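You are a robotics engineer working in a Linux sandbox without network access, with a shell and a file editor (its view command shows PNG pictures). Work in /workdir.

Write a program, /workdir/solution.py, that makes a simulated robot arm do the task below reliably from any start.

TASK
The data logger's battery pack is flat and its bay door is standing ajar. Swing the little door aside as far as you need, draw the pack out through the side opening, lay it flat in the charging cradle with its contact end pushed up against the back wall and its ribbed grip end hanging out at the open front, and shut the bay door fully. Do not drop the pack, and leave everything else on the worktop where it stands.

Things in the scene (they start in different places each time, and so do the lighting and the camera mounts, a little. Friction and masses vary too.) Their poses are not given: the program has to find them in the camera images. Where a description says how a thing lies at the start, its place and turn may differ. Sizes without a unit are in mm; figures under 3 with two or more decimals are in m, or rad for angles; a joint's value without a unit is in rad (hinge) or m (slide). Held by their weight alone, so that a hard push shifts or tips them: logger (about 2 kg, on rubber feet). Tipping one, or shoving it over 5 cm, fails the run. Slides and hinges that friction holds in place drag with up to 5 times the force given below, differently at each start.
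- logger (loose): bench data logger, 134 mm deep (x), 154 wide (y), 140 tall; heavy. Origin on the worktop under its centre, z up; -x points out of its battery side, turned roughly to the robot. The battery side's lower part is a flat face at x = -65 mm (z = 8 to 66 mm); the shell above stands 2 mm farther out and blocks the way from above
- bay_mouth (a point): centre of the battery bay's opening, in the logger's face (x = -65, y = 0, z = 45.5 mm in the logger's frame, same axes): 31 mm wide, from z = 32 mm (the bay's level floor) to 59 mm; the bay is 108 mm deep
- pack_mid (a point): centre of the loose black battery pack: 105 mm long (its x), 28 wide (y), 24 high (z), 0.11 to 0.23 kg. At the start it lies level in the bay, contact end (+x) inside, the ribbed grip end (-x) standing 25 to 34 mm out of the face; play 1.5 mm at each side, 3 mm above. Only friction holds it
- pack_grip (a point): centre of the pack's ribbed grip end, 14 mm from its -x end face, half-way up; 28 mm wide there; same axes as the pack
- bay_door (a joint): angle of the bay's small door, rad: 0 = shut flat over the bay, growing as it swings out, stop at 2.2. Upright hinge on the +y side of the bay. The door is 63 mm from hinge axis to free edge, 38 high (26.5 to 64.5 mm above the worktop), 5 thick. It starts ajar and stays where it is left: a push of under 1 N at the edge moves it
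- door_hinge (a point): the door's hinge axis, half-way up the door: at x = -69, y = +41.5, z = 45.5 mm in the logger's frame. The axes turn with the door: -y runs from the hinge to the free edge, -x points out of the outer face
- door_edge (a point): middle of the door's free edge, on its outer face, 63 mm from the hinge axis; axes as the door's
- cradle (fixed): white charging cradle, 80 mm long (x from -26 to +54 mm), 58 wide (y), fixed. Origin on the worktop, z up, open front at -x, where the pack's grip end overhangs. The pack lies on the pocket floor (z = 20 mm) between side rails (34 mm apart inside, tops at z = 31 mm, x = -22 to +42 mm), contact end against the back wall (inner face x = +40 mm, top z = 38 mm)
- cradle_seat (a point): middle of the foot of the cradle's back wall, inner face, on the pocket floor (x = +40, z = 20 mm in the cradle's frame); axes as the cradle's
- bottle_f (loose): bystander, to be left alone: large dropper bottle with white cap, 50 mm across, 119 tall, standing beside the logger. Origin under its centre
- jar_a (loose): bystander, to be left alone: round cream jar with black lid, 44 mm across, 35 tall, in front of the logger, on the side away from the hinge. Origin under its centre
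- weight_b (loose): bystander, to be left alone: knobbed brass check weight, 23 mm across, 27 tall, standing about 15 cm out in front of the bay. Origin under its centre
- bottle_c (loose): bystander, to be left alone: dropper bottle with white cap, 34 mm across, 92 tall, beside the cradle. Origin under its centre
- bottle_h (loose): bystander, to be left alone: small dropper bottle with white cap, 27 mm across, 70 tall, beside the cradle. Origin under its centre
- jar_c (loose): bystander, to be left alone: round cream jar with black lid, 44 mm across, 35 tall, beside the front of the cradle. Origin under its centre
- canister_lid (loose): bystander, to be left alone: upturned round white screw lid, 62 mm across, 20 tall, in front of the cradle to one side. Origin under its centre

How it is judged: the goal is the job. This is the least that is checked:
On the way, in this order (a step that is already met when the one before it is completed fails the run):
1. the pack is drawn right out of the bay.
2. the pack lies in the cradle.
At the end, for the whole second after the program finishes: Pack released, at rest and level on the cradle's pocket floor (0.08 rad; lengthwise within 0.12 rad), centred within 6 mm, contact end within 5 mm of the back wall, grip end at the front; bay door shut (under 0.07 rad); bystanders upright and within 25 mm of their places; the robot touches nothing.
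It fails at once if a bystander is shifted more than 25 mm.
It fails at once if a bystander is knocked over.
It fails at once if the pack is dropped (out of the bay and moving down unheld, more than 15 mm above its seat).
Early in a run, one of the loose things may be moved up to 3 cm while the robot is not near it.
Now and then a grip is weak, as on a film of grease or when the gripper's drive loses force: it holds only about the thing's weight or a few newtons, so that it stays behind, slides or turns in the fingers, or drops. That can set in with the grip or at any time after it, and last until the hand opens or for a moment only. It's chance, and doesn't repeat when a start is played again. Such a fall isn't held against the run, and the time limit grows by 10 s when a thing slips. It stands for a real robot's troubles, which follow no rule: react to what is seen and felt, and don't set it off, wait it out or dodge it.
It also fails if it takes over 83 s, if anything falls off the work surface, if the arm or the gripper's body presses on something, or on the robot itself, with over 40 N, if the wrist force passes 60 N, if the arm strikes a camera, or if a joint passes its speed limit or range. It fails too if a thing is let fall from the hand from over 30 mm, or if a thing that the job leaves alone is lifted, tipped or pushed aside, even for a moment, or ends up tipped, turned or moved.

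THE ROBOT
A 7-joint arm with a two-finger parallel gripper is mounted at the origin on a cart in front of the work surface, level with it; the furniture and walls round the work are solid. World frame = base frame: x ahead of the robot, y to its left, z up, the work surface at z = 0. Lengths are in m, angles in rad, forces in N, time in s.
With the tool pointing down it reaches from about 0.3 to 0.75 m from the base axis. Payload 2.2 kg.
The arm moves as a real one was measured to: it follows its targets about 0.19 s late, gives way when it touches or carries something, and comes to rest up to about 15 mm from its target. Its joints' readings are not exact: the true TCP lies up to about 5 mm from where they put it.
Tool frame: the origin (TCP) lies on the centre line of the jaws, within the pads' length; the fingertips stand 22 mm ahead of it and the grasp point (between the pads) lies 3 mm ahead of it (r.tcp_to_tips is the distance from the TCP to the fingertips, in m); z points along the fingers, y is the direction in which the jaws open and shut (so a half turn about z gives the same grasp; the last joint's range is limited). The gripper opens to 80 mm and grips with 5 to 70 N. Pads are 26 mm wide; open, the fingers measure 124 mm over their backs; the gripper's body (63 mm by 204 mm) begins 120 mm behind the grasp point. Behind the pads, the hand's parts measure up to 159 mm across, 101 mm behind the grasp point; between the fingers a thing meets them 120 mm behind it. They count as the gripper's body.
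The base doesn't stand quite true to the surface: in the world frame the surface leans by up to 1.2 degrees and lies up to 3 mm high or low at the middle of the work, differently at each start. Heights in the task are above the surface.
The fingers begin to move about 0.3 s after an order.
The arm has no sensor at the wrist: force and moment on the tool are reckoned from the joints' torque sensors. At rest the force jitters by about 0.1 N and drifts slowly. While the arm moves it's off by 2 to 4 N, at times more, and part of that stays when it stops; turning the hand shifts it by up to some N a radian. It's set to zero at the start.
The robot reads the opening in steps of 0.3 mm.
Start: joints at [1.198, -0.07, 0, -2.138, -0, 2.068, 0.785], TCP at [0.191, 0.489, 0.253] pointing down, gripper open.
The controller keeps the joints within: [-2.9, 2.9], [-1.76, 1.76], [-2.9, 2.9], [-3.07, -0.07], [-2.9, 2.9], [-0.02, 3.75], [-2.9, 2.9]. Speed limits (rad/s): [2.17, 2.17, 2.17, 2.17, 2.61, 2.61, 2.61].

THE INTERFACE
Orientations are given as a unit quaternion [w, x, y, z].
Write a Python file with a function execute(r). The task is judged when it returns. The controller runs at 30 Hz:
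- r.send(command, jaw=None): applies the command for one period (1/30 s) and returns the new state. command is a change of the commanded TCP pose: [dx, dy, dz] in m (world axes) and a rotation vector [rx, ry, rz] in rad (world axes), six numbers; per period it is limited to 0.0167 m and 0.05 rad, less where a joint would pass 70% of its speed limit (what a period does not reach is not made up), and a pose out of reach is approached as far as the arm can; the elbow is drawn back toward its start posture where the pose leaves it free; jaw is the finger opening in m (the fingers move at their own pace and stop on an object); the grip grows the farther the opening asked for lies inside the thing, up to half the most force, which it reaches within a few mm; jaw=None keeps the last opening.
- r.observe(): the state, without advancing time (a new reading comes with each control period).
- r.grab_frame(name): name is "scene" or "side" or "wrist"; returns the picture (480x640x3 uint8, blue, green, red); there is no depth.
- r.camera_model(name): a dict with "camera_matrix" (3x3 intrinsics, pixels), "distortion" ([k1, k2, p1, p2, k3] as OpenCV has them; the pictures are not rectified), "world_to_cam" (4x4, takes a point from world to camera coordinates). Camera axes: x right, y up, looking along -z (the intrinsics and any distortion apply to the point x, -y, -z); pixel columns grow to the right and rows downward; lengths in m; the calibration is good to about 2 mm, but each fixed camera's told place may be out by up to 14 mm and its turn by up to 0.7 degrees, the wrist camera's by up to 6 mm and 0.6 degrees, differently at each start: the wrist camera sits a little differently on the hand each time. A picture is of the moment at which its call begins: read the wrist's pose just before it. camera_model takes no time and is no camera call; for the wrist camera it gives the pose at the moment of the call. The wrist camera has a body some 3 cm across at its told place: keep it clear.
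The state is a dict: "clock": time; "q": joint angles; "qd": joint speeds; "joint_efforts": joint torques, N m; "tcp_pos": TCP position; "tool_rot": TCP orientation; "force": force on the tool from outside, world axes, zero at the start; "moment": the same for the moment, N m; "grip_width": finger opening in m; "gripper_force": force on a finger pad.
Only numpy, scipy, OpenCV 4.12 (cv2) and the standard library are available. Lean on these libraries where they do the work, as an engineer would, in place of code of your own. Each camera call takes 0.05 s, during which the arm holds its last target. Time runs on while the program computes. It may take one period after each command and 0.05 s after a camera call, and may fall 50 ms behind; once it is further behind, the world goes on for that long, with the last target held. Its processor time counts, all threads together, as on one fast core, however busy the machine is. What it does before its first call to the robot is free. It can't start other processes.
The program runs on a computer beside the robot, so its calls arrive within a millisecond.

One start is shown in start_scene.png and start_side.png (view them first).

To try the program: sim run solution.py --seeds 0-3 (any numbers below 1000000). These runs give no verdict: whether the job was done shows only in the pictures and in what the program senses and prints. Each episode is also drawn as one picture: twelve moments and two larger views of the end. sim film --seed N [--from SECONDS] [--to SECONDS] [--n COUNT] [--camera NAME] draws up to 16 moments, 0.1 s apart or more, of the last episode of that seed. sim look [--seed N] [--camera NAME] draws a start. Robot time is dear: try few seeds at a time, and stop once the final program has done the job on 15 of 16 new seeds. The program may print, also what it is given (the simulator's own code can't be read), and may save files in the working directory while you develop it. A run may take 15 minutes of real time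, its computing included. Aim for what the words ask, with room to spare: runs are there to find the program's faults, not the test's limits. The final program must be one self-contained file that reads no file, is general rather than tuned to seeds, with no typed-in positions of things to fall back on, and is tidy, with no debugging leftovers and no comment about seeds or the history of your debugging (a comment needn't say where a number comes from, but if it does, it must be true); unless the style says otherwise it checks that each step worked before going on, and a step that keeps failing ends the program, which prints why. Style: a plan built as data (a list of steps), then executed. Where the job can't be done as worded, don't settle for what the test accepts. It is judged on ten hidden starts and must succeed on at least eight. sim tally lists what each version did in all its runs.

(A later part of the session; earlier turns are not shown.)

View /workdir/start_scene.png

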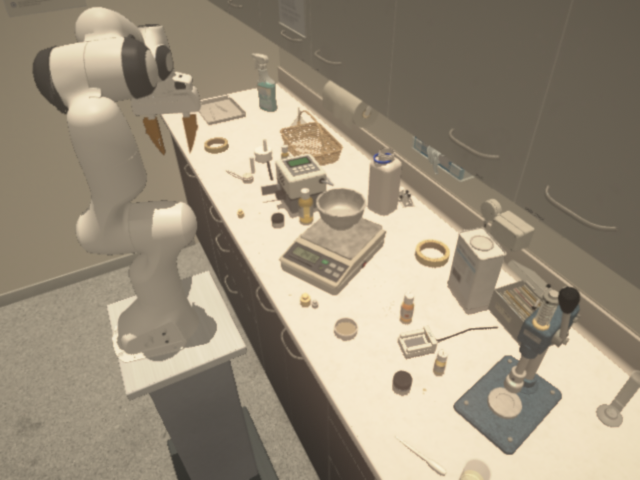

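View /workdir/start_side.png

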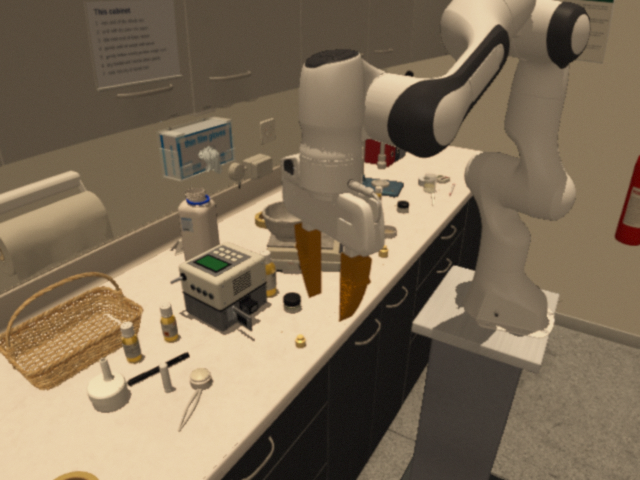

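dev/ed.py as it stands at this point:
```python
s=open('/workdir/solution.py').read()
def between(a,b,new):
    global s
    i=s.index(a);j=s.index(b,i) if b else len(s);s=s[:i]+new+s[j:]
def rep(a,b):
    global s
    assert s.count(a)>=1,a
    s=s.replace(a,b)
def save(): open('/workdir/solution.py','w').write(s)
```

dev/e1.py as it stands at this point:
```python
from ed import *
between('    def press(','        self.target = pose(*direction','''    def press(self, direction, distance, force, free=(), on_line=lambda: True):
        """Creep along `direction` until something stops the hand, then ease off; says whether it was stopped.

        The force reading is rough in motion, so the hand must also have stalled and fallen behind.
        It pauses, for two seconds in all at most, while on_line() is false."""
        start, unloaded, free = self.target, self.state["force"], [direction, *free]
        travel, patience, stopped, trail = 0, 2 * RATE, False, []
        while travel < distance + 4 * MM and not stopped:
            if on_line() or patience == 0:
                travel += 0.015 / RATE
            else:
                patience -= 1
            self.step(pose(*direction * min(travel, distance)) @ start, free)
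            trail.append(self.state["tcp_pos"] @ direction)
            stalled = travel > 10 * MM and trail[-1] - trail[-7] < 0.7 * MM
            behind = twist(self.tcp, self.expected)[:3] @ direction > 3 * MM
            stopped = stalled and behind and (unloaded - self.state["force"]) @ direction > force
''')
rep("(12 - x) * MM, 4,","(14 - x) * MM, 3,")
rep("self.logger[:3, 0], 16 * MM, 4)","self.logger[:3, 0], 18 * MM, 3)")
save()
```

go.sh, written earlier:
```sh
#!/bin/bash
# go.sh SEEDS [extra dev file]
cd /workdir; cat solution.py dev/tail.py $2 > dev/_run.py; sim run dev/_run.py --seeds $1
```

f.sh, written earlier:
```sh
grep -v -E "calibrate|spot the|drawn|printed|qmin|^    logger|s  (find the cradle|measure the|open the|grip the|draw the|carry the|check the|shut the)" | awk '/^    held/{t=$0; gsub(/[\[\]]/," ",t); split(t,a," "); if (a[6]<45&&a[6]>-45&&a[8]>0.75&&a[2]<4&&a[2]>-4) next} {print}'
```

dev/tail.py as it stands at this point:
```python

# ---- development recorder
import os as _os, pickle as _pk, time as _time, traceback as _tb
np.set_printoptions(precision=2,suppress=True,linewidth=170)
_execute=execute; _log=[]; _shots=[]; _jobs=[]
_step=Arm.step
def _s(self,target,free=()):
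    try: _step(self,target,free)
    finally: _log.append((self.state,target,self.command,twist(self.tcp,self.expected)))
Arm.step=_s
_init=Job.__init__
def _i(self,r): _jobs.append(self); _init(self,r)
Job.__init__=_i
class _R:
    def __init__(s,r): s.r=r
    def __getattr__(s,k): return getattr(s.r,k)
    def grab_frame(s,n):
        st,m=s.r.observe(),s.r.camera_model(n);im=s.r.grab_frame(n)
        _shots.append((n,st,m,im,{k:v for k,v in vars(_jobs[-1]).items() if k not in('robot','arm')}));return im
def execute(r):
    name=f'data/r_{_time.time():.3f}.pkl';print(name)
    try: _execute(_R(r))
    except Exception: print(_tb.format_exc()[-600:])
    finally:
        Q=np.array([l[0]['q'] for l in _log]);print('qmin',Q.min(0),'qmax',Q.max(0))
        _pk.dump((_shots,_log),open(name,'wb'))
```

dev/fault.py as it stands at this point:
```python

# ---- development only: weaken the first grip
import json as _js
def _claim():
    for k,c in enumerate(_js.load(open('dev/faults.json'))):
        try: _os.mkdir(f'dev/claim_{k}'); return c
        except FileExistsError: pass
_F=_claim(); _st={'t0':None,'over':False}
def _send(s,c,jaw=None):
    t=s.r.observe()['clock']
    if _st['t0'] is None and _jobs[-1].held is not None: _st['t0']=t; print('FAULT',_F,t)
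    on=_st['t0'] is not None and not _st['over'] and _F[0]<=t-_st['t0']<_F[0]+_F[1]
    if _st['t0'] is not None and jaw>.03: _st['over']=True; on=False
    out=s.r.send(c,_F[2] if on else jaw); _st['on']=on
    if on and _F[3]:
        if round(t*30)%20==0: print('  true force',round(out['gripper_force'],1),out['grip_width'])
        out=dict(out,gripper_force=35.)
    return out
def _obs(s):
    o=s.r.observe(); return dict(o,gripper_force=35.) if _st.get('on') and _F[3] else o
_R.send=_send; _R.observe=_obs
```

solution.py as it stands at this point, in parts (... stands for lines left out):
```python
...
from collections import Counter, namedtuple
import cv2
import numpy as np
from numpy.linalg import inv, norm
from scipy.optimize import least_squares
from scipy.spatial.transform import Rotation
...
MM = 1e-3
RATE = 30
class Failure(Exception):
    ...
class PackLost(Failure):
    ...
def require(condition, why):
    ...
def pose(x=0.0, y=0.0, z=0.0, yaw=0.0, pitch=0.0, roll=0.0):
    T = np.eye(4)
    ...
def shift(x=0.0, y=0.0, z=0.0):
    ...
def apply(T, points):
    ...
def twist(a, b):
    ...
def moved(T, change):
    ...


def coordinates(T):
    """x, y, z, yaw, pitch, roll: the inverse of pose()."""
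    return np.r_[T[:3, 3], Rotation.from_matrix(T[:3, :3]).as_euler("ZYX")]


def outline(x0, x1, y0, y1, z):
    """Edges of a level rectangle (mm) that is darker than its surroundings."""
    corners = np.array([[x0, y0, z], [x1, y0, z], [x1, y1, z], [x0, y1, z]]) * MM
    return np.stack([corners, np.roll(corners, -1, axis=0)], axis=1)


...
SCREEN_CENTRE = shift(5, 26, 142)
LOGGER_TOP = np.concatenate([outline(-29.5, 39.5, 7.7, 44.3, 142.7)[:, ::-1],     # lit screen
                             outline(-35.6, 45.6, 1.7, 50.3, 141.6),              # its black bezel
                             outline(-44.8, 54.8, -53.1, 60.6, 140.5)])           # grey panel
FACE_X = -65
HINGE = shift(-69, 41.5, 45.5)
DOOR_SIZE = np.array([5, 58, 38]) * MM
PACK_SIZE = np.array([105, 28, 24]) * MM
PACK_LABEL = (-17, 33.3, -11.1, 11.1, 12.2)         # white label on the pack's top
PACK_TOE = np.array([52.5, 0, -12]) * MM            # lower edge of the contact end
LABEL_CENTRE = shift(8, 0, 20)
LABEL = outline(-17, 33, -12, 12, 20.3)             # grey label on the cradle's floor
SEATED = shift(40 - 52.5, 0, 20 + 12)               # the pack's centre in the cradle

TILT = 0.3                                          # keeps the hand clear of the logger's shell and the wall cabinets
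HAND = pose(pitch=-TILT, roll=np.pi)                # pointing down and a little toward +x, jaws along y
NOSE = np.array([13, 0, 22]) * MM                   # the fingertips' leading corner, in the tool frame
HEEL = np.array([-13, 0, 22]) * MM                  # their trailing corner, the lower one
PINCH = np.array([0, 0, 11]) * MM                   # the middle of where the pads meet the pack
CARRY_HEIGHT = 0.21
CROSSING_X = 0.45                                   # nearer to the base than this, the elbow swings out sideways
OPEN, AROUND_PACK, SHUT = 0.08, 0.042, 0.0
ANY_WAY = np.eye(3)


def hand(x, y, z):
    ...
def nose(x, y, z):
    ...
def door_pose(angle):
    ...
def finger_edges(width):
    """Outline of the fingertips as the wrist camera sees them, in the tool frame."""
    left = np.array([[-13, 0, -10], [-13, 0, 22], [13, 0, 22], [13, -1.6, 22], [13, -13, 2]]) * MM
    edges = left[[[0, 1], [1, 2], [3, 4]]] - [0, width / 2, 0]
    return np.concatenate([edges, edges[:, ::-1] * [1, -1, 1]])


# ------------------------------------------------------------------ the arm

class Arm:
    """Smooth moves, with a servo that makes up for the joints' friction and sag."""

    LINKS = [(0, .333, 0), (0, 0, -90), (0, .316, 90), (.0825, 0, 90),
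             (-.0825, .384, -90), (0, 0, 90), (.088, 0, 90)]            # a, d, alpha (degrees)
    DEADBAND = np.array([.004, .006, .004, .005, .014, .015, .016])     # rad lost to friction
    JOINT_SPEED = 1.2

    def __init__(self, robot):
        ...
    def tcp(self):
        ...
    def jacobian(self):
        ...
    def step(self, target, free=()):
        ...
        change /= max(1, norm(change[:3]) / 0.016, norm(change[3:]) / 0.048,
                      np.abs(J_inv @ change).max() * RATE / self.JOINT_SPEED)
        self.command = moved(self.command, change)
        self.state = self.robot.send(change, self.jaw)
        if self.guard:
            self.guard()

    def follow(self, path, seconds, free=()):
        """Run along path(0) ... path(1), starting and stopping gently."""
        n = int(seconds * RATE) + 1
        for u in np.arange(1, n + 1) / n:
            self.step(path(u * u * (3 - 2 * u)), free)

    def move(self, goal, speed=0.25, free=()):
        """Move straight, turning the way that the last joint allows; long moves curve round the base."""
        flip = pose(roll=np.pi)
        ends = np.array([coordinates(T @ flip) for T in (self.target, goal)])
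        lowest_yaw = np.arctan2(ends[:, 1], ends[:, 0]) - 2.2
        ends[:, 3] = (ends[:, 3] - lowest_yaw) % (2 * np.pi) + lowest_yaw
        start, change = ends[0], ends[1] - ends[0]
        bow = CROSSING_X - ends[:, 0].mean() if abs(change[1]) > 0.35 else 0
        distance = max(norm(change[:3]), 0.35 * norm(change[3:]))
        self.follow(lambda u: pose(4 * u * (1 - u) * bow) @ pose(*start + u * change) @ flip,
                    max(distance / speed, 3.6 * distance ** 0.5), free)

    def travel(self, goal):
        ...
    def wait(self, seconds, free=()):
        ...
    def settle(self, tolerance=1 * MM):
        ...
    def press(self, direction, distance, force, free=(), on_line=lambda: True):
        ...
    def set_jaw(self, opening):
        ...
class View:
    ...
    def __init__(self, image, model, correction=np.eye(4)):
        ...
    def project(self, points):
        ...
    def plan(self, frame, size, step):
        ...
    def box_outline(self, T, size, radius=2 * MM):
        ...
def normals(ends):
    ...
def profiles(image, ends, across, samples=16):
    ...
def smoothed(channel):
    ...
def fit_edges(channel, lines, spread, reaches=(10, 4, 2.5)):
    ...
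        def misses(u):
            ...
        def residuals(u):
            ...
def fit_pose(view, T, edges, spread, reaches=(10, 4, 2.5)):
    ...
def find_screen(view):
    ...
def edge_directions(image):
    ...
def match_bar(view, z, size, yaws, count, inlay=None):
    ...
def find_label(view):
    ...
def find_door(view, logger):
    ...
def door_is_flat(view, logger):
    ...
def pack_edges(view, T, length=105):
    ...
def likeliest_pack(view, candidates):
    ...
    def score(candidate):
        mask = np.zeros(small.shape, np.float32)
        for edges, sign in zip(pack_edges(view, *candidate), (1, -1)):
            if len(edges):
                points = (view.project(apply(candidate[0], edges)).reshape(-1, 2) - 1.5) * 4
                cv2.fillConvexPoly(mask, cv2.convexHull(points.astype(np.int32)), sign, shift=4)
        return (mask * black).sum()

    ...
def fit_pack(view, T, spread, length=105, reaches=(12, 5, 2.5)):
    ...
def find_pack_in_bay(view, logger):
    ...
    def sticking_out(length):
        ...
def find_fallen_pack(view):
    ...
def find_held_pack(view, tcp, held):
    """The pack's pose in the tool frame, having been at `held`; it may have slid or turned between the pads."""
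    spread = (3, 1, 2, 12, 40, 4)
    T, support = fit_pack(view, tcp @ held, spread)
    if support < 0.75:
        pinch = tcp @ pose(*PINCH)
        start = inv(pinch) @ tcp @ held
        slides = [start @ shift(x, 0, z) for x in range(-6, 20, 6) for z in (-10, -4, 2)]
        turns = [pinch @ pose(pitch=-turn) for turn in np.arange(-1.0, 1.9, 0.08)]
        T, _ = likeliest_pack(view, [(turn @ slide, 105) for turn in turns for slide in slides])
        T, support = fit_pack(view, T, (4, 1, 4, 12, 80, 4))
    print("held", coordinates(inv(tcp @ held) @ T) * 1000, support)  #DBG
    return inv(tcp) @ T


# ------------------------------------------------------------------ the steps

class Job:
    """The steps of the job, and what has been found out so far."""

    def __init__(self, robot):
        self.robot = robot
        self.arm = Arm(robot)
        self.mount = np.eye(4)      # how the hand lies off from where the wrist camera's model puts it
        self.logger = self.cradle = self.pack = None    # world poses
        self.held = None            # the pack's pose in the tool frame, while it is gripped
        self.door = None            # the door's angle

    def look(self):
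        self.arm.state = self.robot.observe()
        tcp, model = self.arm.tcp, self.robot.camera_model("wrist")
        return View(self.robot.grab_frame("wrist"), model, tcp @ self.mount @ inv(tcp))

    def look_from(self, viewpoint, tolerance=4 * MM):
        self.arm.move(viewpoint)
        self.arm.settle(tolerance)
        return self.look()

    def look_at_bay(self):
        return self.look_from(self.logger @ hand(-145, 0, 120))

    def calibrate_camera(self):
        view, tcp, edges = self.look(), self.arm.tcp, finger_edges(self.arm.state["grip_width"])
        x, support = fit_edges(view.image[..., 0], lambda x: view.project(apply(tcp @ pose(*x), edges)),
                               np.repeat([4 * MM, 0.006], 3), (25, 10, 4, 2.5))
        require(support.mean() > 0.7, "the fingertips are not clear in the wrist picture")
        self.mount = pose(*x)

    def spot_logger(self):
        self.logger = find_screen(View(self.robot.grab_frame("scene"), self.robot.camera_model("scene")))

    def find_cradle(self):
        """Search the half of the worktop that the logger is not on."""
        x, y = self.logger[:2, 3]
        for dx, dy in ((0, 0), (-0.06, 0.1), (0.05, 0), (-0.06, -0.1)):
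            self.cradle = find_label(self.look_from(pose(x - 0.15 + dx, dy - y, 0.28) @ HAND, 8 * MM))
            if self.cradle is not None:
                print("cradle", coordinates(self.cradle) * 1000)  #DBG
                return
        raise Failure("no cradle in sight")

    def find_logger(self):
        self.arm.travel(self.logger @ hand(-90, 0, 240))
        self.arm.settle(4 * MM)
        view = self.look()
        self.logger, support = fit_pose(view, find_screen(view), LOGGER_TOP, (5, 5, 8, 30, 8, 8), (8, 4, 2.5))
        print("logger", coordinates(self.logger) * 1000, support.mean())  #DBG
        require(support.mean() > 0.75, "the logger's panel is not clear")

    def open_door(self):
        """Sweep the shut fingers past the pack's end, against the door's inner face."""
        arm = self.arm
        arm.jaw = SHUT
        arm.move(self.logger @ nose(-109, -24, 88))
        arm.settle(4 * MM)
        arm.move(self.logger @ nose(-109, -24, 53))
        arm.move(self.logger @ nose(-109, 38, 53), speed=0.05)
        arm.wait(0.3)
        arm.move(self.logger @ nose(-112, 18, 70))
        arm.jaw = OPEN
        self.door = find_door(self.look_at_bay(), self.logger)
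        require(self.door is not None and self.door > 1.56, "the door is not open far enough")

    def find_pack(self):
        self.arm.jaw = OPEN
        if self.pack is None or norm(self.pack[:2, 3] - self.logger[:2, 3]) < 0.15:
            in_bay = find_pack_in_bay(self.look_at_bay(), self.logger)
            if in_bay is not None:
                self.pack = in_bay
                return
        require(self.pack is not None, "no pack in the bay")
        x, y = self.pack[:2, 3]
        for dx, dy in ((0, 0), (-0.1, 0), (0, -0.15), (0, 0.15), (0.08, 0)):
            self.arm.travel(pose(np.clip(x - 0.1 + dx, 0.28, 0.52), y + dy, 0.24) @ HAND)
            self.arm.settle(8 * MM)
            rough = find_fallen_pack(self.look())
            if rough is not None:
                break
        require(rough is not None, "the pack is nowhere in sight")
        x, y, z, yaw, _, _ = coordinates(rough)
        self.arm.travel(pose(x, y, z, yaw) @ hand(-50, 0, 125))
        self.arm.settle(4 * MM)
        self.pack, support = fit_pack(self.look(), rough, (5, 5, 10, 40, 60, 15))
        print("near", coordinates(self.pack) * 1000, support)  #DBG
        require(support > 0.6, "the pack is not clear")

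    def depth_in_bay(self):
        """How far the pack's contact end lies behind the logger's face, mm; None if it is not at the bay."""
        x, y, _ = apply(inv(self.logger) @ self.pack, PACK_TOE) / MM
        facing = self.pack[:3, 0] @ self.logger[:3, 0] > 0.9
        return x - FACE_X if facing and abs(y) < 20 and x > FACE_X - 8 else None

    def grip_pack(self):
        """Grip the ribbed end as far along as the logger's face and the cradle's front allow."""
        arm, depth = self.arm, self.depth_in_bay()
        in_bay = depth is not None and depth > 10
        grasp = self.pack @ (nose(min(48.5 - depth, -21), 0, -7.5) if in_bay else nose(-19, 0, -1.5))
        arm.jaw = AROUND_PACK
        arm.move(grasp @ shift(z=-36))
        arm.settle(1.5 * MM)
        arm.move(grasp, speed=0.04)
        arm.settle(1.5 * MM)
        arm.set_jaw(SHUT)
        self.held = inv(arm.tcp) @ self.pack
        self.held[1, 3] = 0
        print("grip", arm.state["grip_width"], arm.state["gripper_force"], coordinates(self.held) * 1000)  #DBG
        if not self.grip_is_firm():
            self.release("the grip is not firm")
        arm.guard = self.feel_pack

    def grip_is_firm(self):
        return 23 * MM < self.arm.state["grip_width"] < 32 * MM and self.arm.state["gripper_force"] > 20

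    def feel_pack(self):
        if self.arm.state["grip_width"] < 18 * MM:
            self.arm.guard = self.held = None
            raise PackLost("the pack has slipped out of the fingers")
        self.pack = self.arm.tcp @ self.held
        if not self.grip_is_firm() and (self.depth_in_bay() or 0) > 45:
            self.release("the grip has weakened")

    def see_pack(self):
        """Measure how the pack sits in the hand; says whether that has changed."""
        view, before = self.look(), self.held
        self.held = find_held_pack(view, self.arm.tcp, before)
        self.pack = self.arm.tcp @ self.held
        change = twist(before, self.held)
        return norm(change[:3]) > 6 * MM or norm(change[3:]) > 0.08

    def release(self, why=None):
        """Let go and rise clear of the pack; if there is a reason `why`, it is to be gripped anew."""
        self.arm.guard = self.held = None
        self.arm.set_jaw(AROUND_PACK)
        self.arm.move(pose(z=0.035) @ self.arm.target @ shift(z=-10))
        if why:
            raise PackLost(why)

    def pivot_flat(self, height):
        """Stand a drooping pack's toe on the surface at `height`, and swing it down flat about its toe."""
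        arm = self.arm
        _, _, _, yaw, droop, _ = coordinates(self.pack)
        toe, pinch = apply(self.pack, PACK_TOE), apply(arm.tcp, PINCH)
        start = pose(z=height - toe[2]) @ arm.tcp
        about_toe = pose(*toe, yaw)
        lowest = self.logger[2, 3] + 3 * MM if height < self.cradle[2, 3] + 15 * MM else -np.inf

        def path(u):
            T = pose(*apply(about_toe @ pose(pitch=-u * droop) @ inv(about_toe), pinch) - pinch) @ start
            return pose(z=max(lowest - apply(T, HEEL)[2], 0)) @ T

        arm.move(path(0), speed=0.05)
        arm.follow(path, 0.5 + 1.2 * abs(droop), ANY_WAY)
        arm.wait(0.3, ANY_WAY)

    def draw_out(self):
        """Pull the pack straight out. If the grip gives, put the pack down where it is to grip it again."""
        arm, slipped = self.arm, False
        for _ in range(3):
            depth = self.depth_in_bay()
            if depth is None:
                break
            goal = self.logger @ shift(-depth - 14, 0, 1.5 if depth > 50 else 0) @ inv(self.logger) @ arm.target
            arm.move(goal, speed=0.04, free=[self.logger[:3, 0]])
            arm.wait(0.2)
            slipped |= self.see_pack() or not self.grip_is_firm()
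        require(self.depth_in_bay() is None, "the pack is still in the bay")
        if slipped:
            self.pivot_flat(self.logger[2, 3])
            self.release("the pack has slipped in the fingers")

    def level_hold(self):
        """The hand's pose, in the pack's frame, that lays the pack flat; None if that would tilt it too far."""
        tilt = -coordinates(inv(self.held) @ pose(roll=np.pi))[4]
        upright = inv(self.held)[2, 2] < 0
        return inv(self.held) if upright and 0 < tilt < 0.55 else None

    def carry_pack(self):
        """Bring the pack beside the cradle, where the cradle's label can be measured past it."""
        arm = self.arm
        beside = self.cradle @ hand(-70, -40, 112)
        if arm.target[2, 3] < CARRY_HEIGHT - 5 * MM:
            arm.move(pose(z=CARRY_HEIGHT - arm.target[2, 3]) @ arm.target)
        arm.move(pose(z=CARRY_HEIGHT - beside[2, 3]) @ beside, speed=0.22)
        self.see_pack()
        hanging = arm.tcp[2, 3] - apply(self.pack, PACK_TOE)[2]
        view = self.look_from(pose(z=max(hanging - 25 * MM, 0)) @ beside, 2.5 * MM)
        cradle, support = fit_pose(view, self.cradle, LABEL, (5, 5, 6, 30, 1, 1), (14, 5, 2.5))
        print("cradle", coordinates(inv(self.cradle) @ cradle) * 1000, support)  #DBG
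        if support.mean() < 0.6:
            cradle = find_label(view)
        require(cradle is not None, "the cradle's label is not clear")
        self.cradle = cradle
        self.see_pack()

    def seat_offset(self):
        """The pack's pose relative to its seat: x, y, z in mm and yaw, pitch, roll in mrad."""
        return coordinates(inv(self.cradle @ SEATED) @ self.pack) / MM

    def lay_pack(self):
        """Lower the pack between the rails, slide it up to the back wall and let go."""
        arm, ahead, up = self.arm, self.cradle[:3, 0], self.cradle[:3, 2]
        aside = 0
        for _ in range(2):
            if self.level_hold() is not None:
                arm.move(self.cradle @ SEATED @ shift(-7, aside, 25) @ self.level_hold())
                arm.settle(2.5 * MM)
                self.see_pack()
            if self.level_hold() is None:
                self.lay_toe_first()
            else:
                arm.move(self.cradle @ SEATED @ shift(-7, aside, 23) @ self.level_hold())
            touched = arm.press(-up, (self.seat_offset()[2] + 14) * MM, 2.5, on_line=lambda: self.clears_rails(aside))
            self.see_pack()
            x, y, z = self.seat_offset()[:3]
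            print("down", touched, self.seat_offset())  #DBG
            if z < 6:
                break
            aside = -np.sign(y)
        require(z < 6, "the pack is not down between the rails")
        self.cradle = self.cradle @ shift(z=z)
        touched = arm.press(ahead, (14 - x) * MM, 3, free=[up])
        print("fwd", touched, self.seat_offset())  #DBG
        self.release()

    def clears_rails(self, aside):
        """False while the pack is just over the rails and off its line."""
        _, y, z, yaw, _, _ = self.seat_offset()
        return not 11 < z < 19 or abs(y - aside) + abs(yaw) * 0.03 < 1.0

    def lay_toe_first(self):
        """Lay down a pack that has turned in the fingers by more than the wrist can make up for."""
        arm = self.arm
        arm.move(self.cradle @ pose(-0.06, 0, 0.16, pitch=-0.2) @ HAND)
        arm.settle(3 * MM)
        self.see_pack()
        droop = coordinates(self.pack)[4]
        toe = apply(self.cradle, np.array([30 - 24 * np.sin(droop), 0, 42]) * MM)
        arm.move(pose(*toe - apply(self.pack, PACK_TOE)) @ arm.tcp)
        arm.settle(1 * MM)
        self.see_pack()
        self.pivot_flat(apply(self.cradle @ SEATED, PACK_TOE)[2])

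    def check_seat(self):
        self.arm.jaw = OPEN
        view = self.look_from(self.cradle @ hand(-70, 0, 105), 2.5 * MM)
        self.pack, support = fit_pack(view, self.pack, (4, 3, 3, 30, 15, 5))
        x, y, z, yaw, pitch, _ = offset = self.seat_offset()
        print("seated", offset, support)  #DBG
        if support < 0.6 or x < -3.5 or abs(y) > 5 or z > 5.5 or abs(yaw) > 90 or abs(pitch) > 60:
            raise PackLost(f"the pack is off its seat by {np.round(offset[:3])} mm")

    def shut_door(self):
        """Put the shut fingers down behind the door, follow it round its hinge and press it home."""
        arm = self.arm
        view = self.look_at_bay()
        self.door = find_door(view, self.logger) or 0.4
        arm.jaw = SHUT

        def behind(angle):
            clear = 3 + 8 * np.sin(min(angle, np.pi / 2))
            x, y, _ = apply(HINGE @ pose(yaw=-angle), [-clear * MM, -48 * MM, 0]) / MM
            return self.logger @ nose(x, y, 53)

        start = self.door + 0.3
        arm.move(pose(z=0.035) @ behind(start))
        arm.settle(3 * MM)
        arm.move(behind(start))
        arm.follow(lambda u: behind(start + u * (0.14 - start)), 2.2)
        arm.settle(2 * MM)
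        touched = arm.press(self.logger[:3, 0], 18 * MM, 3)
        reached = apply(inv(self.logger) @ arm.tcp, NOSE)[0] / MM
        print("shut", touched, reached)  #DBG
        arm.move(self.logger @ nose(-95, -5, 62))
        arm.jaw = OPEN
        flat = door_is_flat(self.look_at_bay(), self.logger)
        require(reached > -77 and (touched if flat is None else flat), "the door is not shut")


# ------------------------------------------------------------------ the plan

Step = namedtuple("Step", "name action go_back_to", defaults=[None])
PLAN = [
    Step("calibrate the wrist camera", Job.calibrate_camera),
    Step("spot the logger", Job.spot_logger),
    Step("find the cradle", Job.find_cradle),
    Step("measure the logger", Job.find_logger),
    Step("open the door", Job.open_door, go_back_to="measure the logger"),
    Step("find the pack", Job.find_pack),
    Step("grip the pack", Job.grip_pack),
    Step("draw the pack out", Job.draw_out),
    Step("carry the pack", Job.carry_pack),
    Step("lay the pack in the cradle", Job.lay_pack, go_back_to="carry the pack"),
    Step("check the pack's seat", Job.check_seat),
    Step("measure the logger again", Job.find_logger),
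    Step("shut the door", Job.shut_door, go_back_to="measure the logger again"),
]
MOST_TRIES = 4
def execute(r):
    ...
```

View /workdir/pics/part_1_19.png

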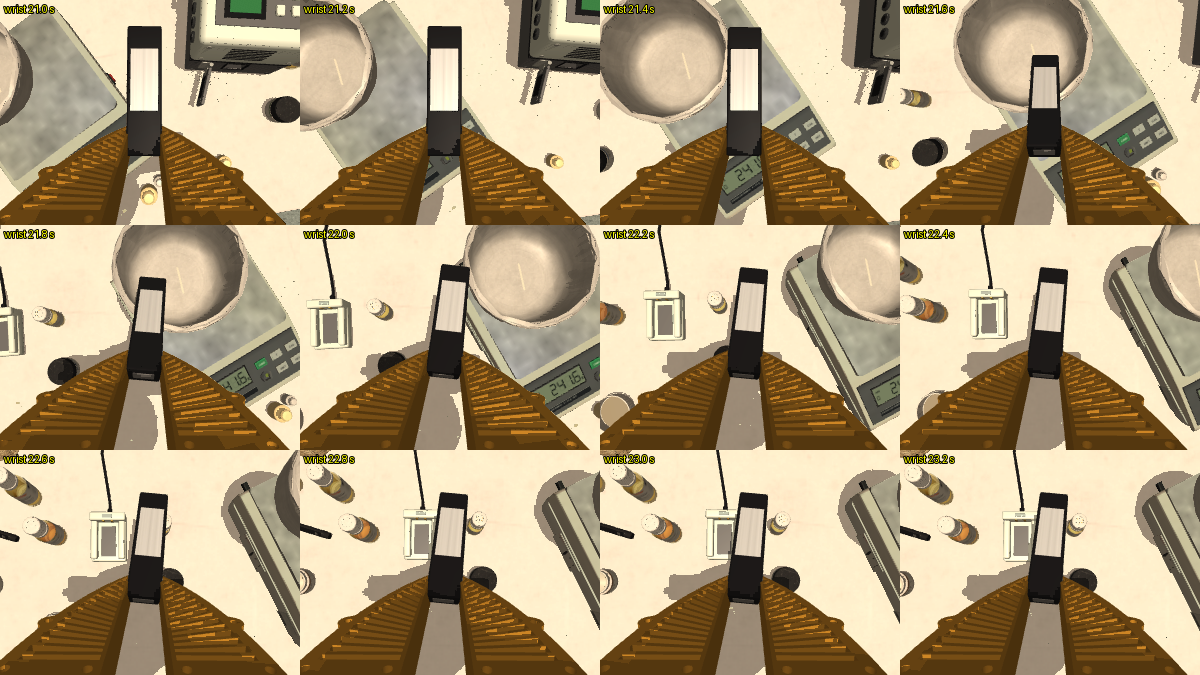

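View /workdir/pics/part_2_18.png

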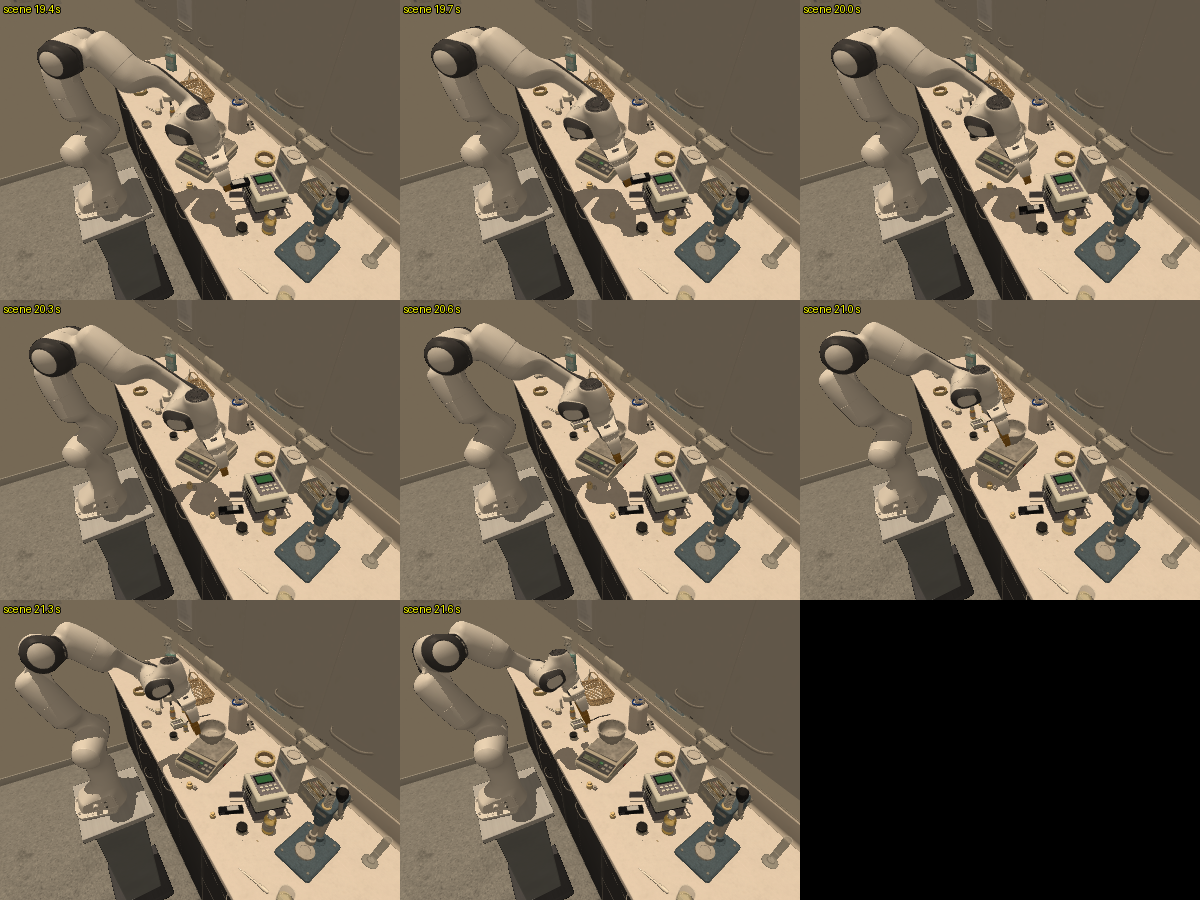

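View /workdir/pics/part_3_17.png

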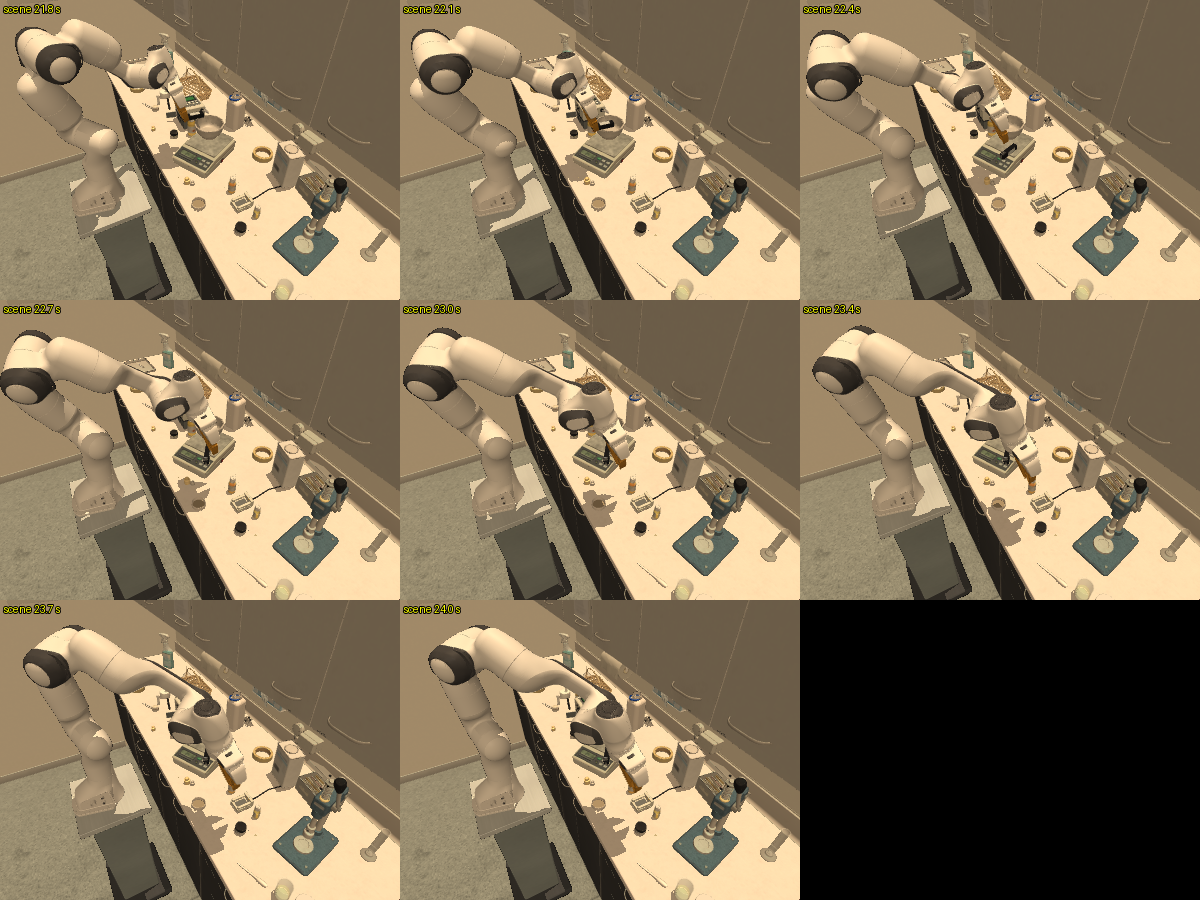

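```bash
cd /workdir; cat > dev/e1.py <<'E'
from ed import *
rep("zip(pack_edges(view, *candidate), (1, -1))","zip(pack_edges(view, *candidate), (1, 0))")
rep("for edges, sign in","for edges, weight in");rep("astype(np.int32)), sign, shift","astype(np.int32)), weight, shift")
rep('''"""The pack's pose in the tool frame, having been at `held`; it may have slid or turned between the pads."""''',
'''"""The pack's pose in the tool frame, or None. It was at `held`, but may have slid or turned between the pads."""''')
rep("fit_pack(view, T, (4, 1, 4, 12, 80, 4))","fit_pack(view, T, (4, 1.5, 4, 40, 80, 20))")
rep("    return inv(tcp) @ T\n","    return inv(tcp) @ T if support > 0.5 else None\n")
rep("CARRY_HEIGHT = 0.21","CARRY_HEIGHT = 0.225")
between('    def follow(','    def move(','''    def follow(self, path, seconds, free=()):
        """Run along path(0) ... path(1), starting and stopping gently; back off from a collision."""
        n, unloaded = int(seconds * RATE) + 1, self.state["force"]
        for u in np.arange(1, n + 1) / n:
            self.step(path(u * u * (3 - 2 * u)), free)
            push = self.state["force"] - unloaded
            if norm(push) > self.COLLISION_FORCE:
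                self.target = self.expected = pose(*5 * MM * push / norm(push)) @ self.tcp
                self.velocity = np.zeros(6)
                self.wait(0.4, ANY_WAY)
                raise Failure("the hand has run into something")

''')
rep("    JOINT_SPEED = 1.2\n","    JOINT_SPEED = 1.2\n    COLLISION_FORCE = 22\n")
between('    def feel_pack','    def release(','''    def feel_pack(self):
        if self.arm.state["grip_width"] < 18 * MM:
            self.lose_pack()
        self.pack = self.arm.tcp @ self.held
        if not self.grip_is_firm() and (self.depth_in_bay() or 0) > 45:
            self.release("the grip has weakened")

    def see_pack(self):
        """Measure how the pack sits in the hand; says whether the grip has given way."""
        held = find_held_pack(self.look(), self.arm.tcp, self.held)
        if held is None and self.arm.state["gripper_force"] < 0.5:
            self.lose_pack()
        require(held is not None, "the pack is not clear in the hand")
        change = twist(self.held, held)
        self.held, self.pack = held, self.arm.tcp @ held
        return norm(change[:3]) > 6 * MM or norm(change[3:]) > 0.08 or not self.grip_is_firm()

    def lose_pack(self):
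        self.arm.guard = self.held = None
        raise PackLost("the pack has slipped out of the fingers")

''')
rep("slipped |= self.see_pack() or not self.grip_is_firm()","slipped |= self.see_pack()")
between('    def level_hold','    def level_hold','''    def lift_pack(self):
        """Lift the pack. If the grip gives, put the pack back down rather than carry it so."""
        arm, ground = self.arm, self.logger @ shift(FACE_X - 14)
        by_logger = norm(apply(self.pack, PACK_TOE)[:2] - ground[:2, 3]) < 25 * MM
        arm.move(pose(z=CARRY_HEIGHT - arm.target[2, 3]) @ arm.target)
        if self.see_pack() and by_logger:
            self.lay_toe_first(ground)
            self.release("the pack has slipped in the fingers")

''')
between('    def lay_toe_first','    def check_seat','')
between('    def draw_out','    def draw_out','''    def lay_toe_first(self, ground):
        """Lay down a pack that has turned in the fingers, along the x axis of `ground` and up to its origin."""
        arm = self.arm
        arm.move(ground @ shift(-75, 0, 150) @ pose(pitch=-0.2) @ HAND)
        arm.settle(4 * MM)
        self.see_pack()
        _, _, _, yaw, droop, _ = coordinates(inv(ground) @ self.pack)
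        turn = -yaw if droop < 1.2 else 0
        over = ground @ shift(-24 * max(np.sin(droop), 0), 0, 22) @ pose(yaw=turn) @ inv(ground)
        arm.move(over @ pose(*ground[:3, 3] - apply(self.pack, PACK_TOE)) @ arm.tcp)
        arm.settle(1 * MM)
        self.see_pack()
        self.pivot_flat(ground[2, 3])

''')
rep("self.lay_toe_first()","self.lay_toe_first(self.cradle @ SEATED @ pose(*PACK_TOE) @ shift(-8))")
rep('''        if arm.target[2, 3] < CARRY_HEIGHT - 5 * MM:
            arm.move(pose(z=CARRY_HEIGHT - arm.target[2, 3]) @ arm.target)
        arm.move(pose(z=CARRY''','''        arm.move(pose(z=CARRY''')
rep('''    Step("carry the pack", Job.carry_pack),
    Step("lay the pack in the cradle", Job.lay_pack, go_back_to="carry the pack"),''','''    Step("lift the pack", Job.lift_pack),
    Step("carry the pack", Job.carry_pack, go_back_to="lift the pack"),
    Step("lay the pack in the cradle", Job.lay_pack, go_back_to="lift the pack"),''')
rep('''        _, _, _, yaw, droop, _ = coordinates(self.pack)
        toe, pinch''','''        yaw, droop = coordinates(arm.tcp)[3], droop_of(self.pack)
        toe, pinch''')
rep('''        _, _, _, yaw, droop, _ = coordinates(inv(ground) @ self.pack)
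        turn = -yaw if droop < 1.2 else 0
        over = ground @ shift(-24 * max(np.sin(droop), 0), 0, 22) @ pose(yaw=turn) @ inv(ground)
''','''        x, y, _ = (inv(ground) @ self.pack)[:3, 1]
        over = ground @ shift(-24 * max(np.sin(droop_of(self.pack)), 0), 0, 22) @ pose(yaw=np.arctan2(x, y)) @ inv(ground)
''')
rep('''def outline(''','''def droop_of(T):
    """How far the x axis has turned down about the y axis."""
    return np.arctan2(-T[2, 0], T[2, 2])


def outline(''')
save()
E
python3 dev/e1.py; sed -i "s/name=f'data\/r_{_time.time():.3f}.pkl'/name=f'data\/r_{_time.time():.3f}_{_os.urandom(2).hex()}.pkl'/" dev/tail.py
sed -i "s/if round(t\*30)%20==0/if round(t*30)%90==0/" dev/fault.py
rm -rf dev/claim_*; echo '[[5.2,99,0.0277,1],[5.3,0.9,0.0278,1],[3.6,0.6,0.029,1],[2.6,99,0.0277,1]]' > dev/faults.json; dev/go.sh 21-24 dev/fault.py | bash dev/f.sh | uniq
```

```text
seed 21: stopped at 83.00 s: out of time (83.0 s, 1.39 s of it while the program computed)
  peaks (forces smoothed over 0.04 s; joint_speed as a share of its limit): {'wrist_N': 4.87, 'joint_speed': 0.41}
    data/r_1799215815.183_9072.pkl
    cradle [ 509.18 -317.37    2.21 -201.21   -0.01   -0.02]
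    door 1.8000000000000012 0.32749219494919485
     13.2 s  find the pack
    stub [-43.61   0.96  44.7    0.67   0.1   -0.07] 27 0.9738636363636364
    grip 0.026025 35.03787406345509 [   39.43     0.      22.       2.75  -301.7  -3141.21]
    FAULT [2.6, 99, 0.0277, 1] 16.65
     19.1 s  lift the pack
    held [  -39.75    -2.34   -48.84 -1292.25  1523.18 -1308.13] 0.9956896551724139
      true force 2.5 0.02776
      true force 2.8 0.02776
     29.1 s  failed: the pack has slipped in the fingers
     29.1 s  find the pack
    fallen [ 411.18  414.32   13.67 -192.57    3.72   -2.87] 1.0
    near [ 408.84  413.03   13.72 -191.67    8.      5.34] 1.0
    grip 0.027413 5.7477255910634995 [  30.61    0.     26.03    0.16 -302.25 3141.48]
     40.1 s  failed: the grip is not firm
     40.1 s  find the pack
    fallen [ 411.44  414.31   13.9  -199.59    2.18   -5.96] 1.0
    near [ 409.28  413.63   12.98 -199.97   -1.42   -2.03] 0.9962025316455695
    grip 0.025331 34.990856274962425 [   31.11     0.      25.68     1.75  -302.47 -3141.49]
     48.9 s  lift the pack
    held [-0.66  0.1  -2.    1.   55.55  1.08] 0.8721518987341772
    cradle [-0.51  3.1   4.17  2.93 -0.01 -0.08] [1. 1. 1. 1.]
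     56.7 s  lay the pack in the cradle
    down True [-6.56  1.31  7.06  4.17 -6.12 -0.33]
    down True [ -5.35  -2.17  10.87  -0.15 -14.32  -3.05]
     63.5 s  failed: the pack is not down between the rails
     63.5 s  lift the pack
    cradle [ 0.57  0.35 -0.92 -1.53 -0.04 -0.06] [1. 1. 1. 1.]
     67.7 s  lay the pack in the cradle
    down True [ -5.3   -1.1    0.89   1.18 -14.25  -2.74]
    fwd True [ 0.65  1.06 -0.08  3.89 -4.04  1.68]
    seated [ 0.53 -1.42  0.36  8.29 10.66 -3.13] 0.9962025316455695
    door 1.8000000000000012 0.3019475426488423
seed 22: ran (62.02 s, 0.7 s of it while the program computed)
  peaks (forces smoothed over 0.04 s; joint_speed as a share of its limit): {'wrist_N': 6.13, 'joint_speed': 0.37}
    data/r_1799215815.132_df60.pkl
    cradle [581.63 334.75   3.75 195.08  -0.06   0.  ]
    door 1.7800000000000011 0.34123304238471514
     11.6 s  find the pack
    stub [-41.21   1.62  44.6   -0.19   0.15  -0.13] 25 0.9716981132075473
    grip 0.026025 34.956927448511124 [  41.31    0.     22.43    3.38 -300.52 3141.54]
    FAULT [3.6, 0.6, 0.029, 1] 15.2167
     17.7 s  lift the pack
    held [ -0.19  -0.61 -12.21 -12.36 137.89  13.09] 0.9793103448275863
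     19.9 s  failed: the pack has slipped out of the fingers
     19.9 s  find the pack
    stub [-32.5    0.31  43.8   -0.14  -0.03  -0.  ] 17 0.04513888888888888
    fallen [ 429.69 -351.3    14.71  278.86   10.21  -27.07] 1.0
    near [ 429.07 -349.32   12.81  280.89    8.98  -24.68] 1.0
    grip 0.026025 34.84756126999855 [   30.95     0.      26.21    -0.53  -302.35 -3141.51]
     30.8 s  lift the pack
    held [  0.07  -0.1   -3.12  -1.72 129.44   1.39] 0.8493670886075949
    cradle [-3.68 -0.31 -2.71  1.35  0.02  0.01] [0.94 1.   1.   1.  ]
     37.3 s  lay the pack in the cradle
    down True [ -5.5    1.12  -3.04   5.   -22.72   0.81]
    fwd True [ -1.69  -0.77   0.08  -2.2  -14.61  -2.3 ]
    seated [  0.49   0.79   0.86  -1.87 -11.39  -3.91] 1.0
    door 1.8000000000000012 0.30581894452826897
    shut True -68.46163482268283
    flat [ 1.68 -0.   -5.09  2.77 -0.97  0.05] [1. 1.]
    The pack is in the cradle and the door is shut.
seed 23: stopped at 83.00 s: out of time (83.0 s, 0.84 s of it while the program computed)
  peaks (forces smoothed over 0.04 s; joint_speed as a share of its limit): {'wrist_N': 29.07, 'joint_speed': 0.36}
    data/r_1799215815.053_7743.pkl
    cradle [ 514.14 -375.2     9.32 -143.93   -0.05    0.  ]
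    door 1.8200000000000012 0.3188373303880207
     12.6 s  find the pack
    stub [-44.56   1.64  44.24  -1.5    0.25   0.06] 29 1.0
    grip 0.026025 34.89791184571459 [  37.61    0.     21.83    0.14 -302.78 3139.77]
    FAULT [5.2, 99, 0.0277, 1] 16.7167
     19.1 s  lift the pack
    held [  -47.89    -2.28   -48.55 -2839.7   1411.64 -2859.25] 0.9956896551724139
    cradle [-2.    0.28 -1.09  2.47 -0.04 -0.02] [1. 1. 1. 1.]
     25.8 s  lay the pack in the cradle
    down False [  -77.42     2.57   -39.29 -1042.55  1487.62 -1046.67]
      true force 3.0 0.02776
    fwd True [  -38.7      2.76     1.69 -1086.54  1487.42 -1088.01]
    seated [ -37.84    4.91   -1.25 -587.62 1510.53 -586.04] 0.5689655172413792
     38.7 s  failed: the pack is off its seat by [-38.   5.  -1.] mm
     38.7 s  find the pack
    fallen [ 499.8  -369.5    38.12 -148.39  -13.54  -35.54] 1.0
    near [ 501.18 -368.58   39.49 -148.05  -29.34  -38.89] 1.0
    grip 0.026025 34.87705036997795 [  30.02    0.     25.74    1.57 -302.07 3140.59]
     47.9 s  lift the pack
    cradle [  7.8    4.81 -10.91  11.5    0.03  -0.01] [1.   0.56 0.   0.88]
     52.3 s  lay the pack in the cradle
     53.6 s  failed: the hand has run into something
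     53.6 s  lift the pack
    cradle [-3.24 -2.41 17.09 -0.94 -0.03 -0.01] [1.   0.62 0.   0.88]
     57.8 s  lay the pack in the cradle
    held [  0.01  -0.18   2.91  -4.2  -86.65   0.08] 0.8881329113924049
    held [  -3.97   -0.06   19.39   -2.73 -508.06  -11.1 ] 0.8811781609195403
    down True [ -12.45    4.36   36.23    3.12 -502.44   -5.87]
    held [-0.19 -0.03 -2.67 -0.78 74.81 -0.36] 0.8804597701149426
     68.6 s  failed: the hand has run into something
     68.6 s  lift the pack
    cradle [-0.82 -1.07  8.21  0.07 -0.02  0.01] [0.88 0.5  0.   0.88]
     73.1 s  lay the pack in the cradle
     76.6 s  failed: the hand has run into something
     76.6 s  lift the pack
    cradle [-0.02 -0.5  -0.65 -1.58 -0.02  0.05] [1. 1. 1. 1.]
     80.9 s  lay the pack in the cradle
seed 24: ran (55.03 s, 0.46 s of it while the program computed)
  peaks (forces smoothed over 0.04 s; joint_speed as a share of its limit): {'wrist_N': 32.53, 'joint_speed': 0.4}
    data/r_1799215815.101_83ce.pkl
    cradle [ 574.6   309.66   16.53 -205.3    -0.11    0.02]
    door 1.7600000000000011 0.2914733168858842
     14.1 s  find the pack
    stub [-37.73   1.02  45.4    2.6    0.12  -0.13] 23 0.7904411764705882
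    grip 0.026025 34.896279126405716 [   43.29     0.      23.26     0.45  -301.26 -3140.77]
    FAULT [5.3, 0.9, 0.0278, 1] 18.8167
     21.4 s  lift the pack
    held [ -39.71    0.89  -29.51 3078.35 1557.68 3093.46] 0.590909090909091
    cradle [-0.1  -0.05 -4.24  1.17  0.01  0.04] [1. 1. 1. 1.]
    held [ 10.67  -1.24  -4.78 -28.96 108.75   2.71] 0.4120689655172413
     27.3 s  failed: the pack is not clear in the hand
     27.3 s  lift the pack
    held [  3.51  -1.11  -4.69 -25.9   98.14  -8.35] 0.6297413793103447
    cradle [ 0.09  0.22 -0.33 -4.1   0.02  0.01] [1. 1. 1. 1.]
     29.7 s  lay the pack in the cradle
     32.2 s  failed: the hand has run into something
     32.2 s  lift the pack
    cradle [-0.47 -0.15  1.96  0.01 -0.03  0.02] [1. 1. 1. 1.]
     35.6 s  lay the pack in the cradle
     38.1 s  failed: the hand has run into something
     38.1 s  lift the pack
    cradle [-0.15 -0.27  1.06  5.19  0.1   0.06] [0.94 1.   1.   1.  ]
     41.6 s  lay the pack in the cradle
     44.1 s  failed: the hand has run into something
     44.1 s  lift the pack
    cradle [-0.51 -0.24  1.69 -5.67 -0.04 -0.02] [1. 1. 1. 1.]
     47.6 s  lay the pack in the cradle
     53.7 s  failed: the hand has run into something
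    Giving up: could not lay the pack in the cradle in 4 tries: the hand has run into something.
4 run
```

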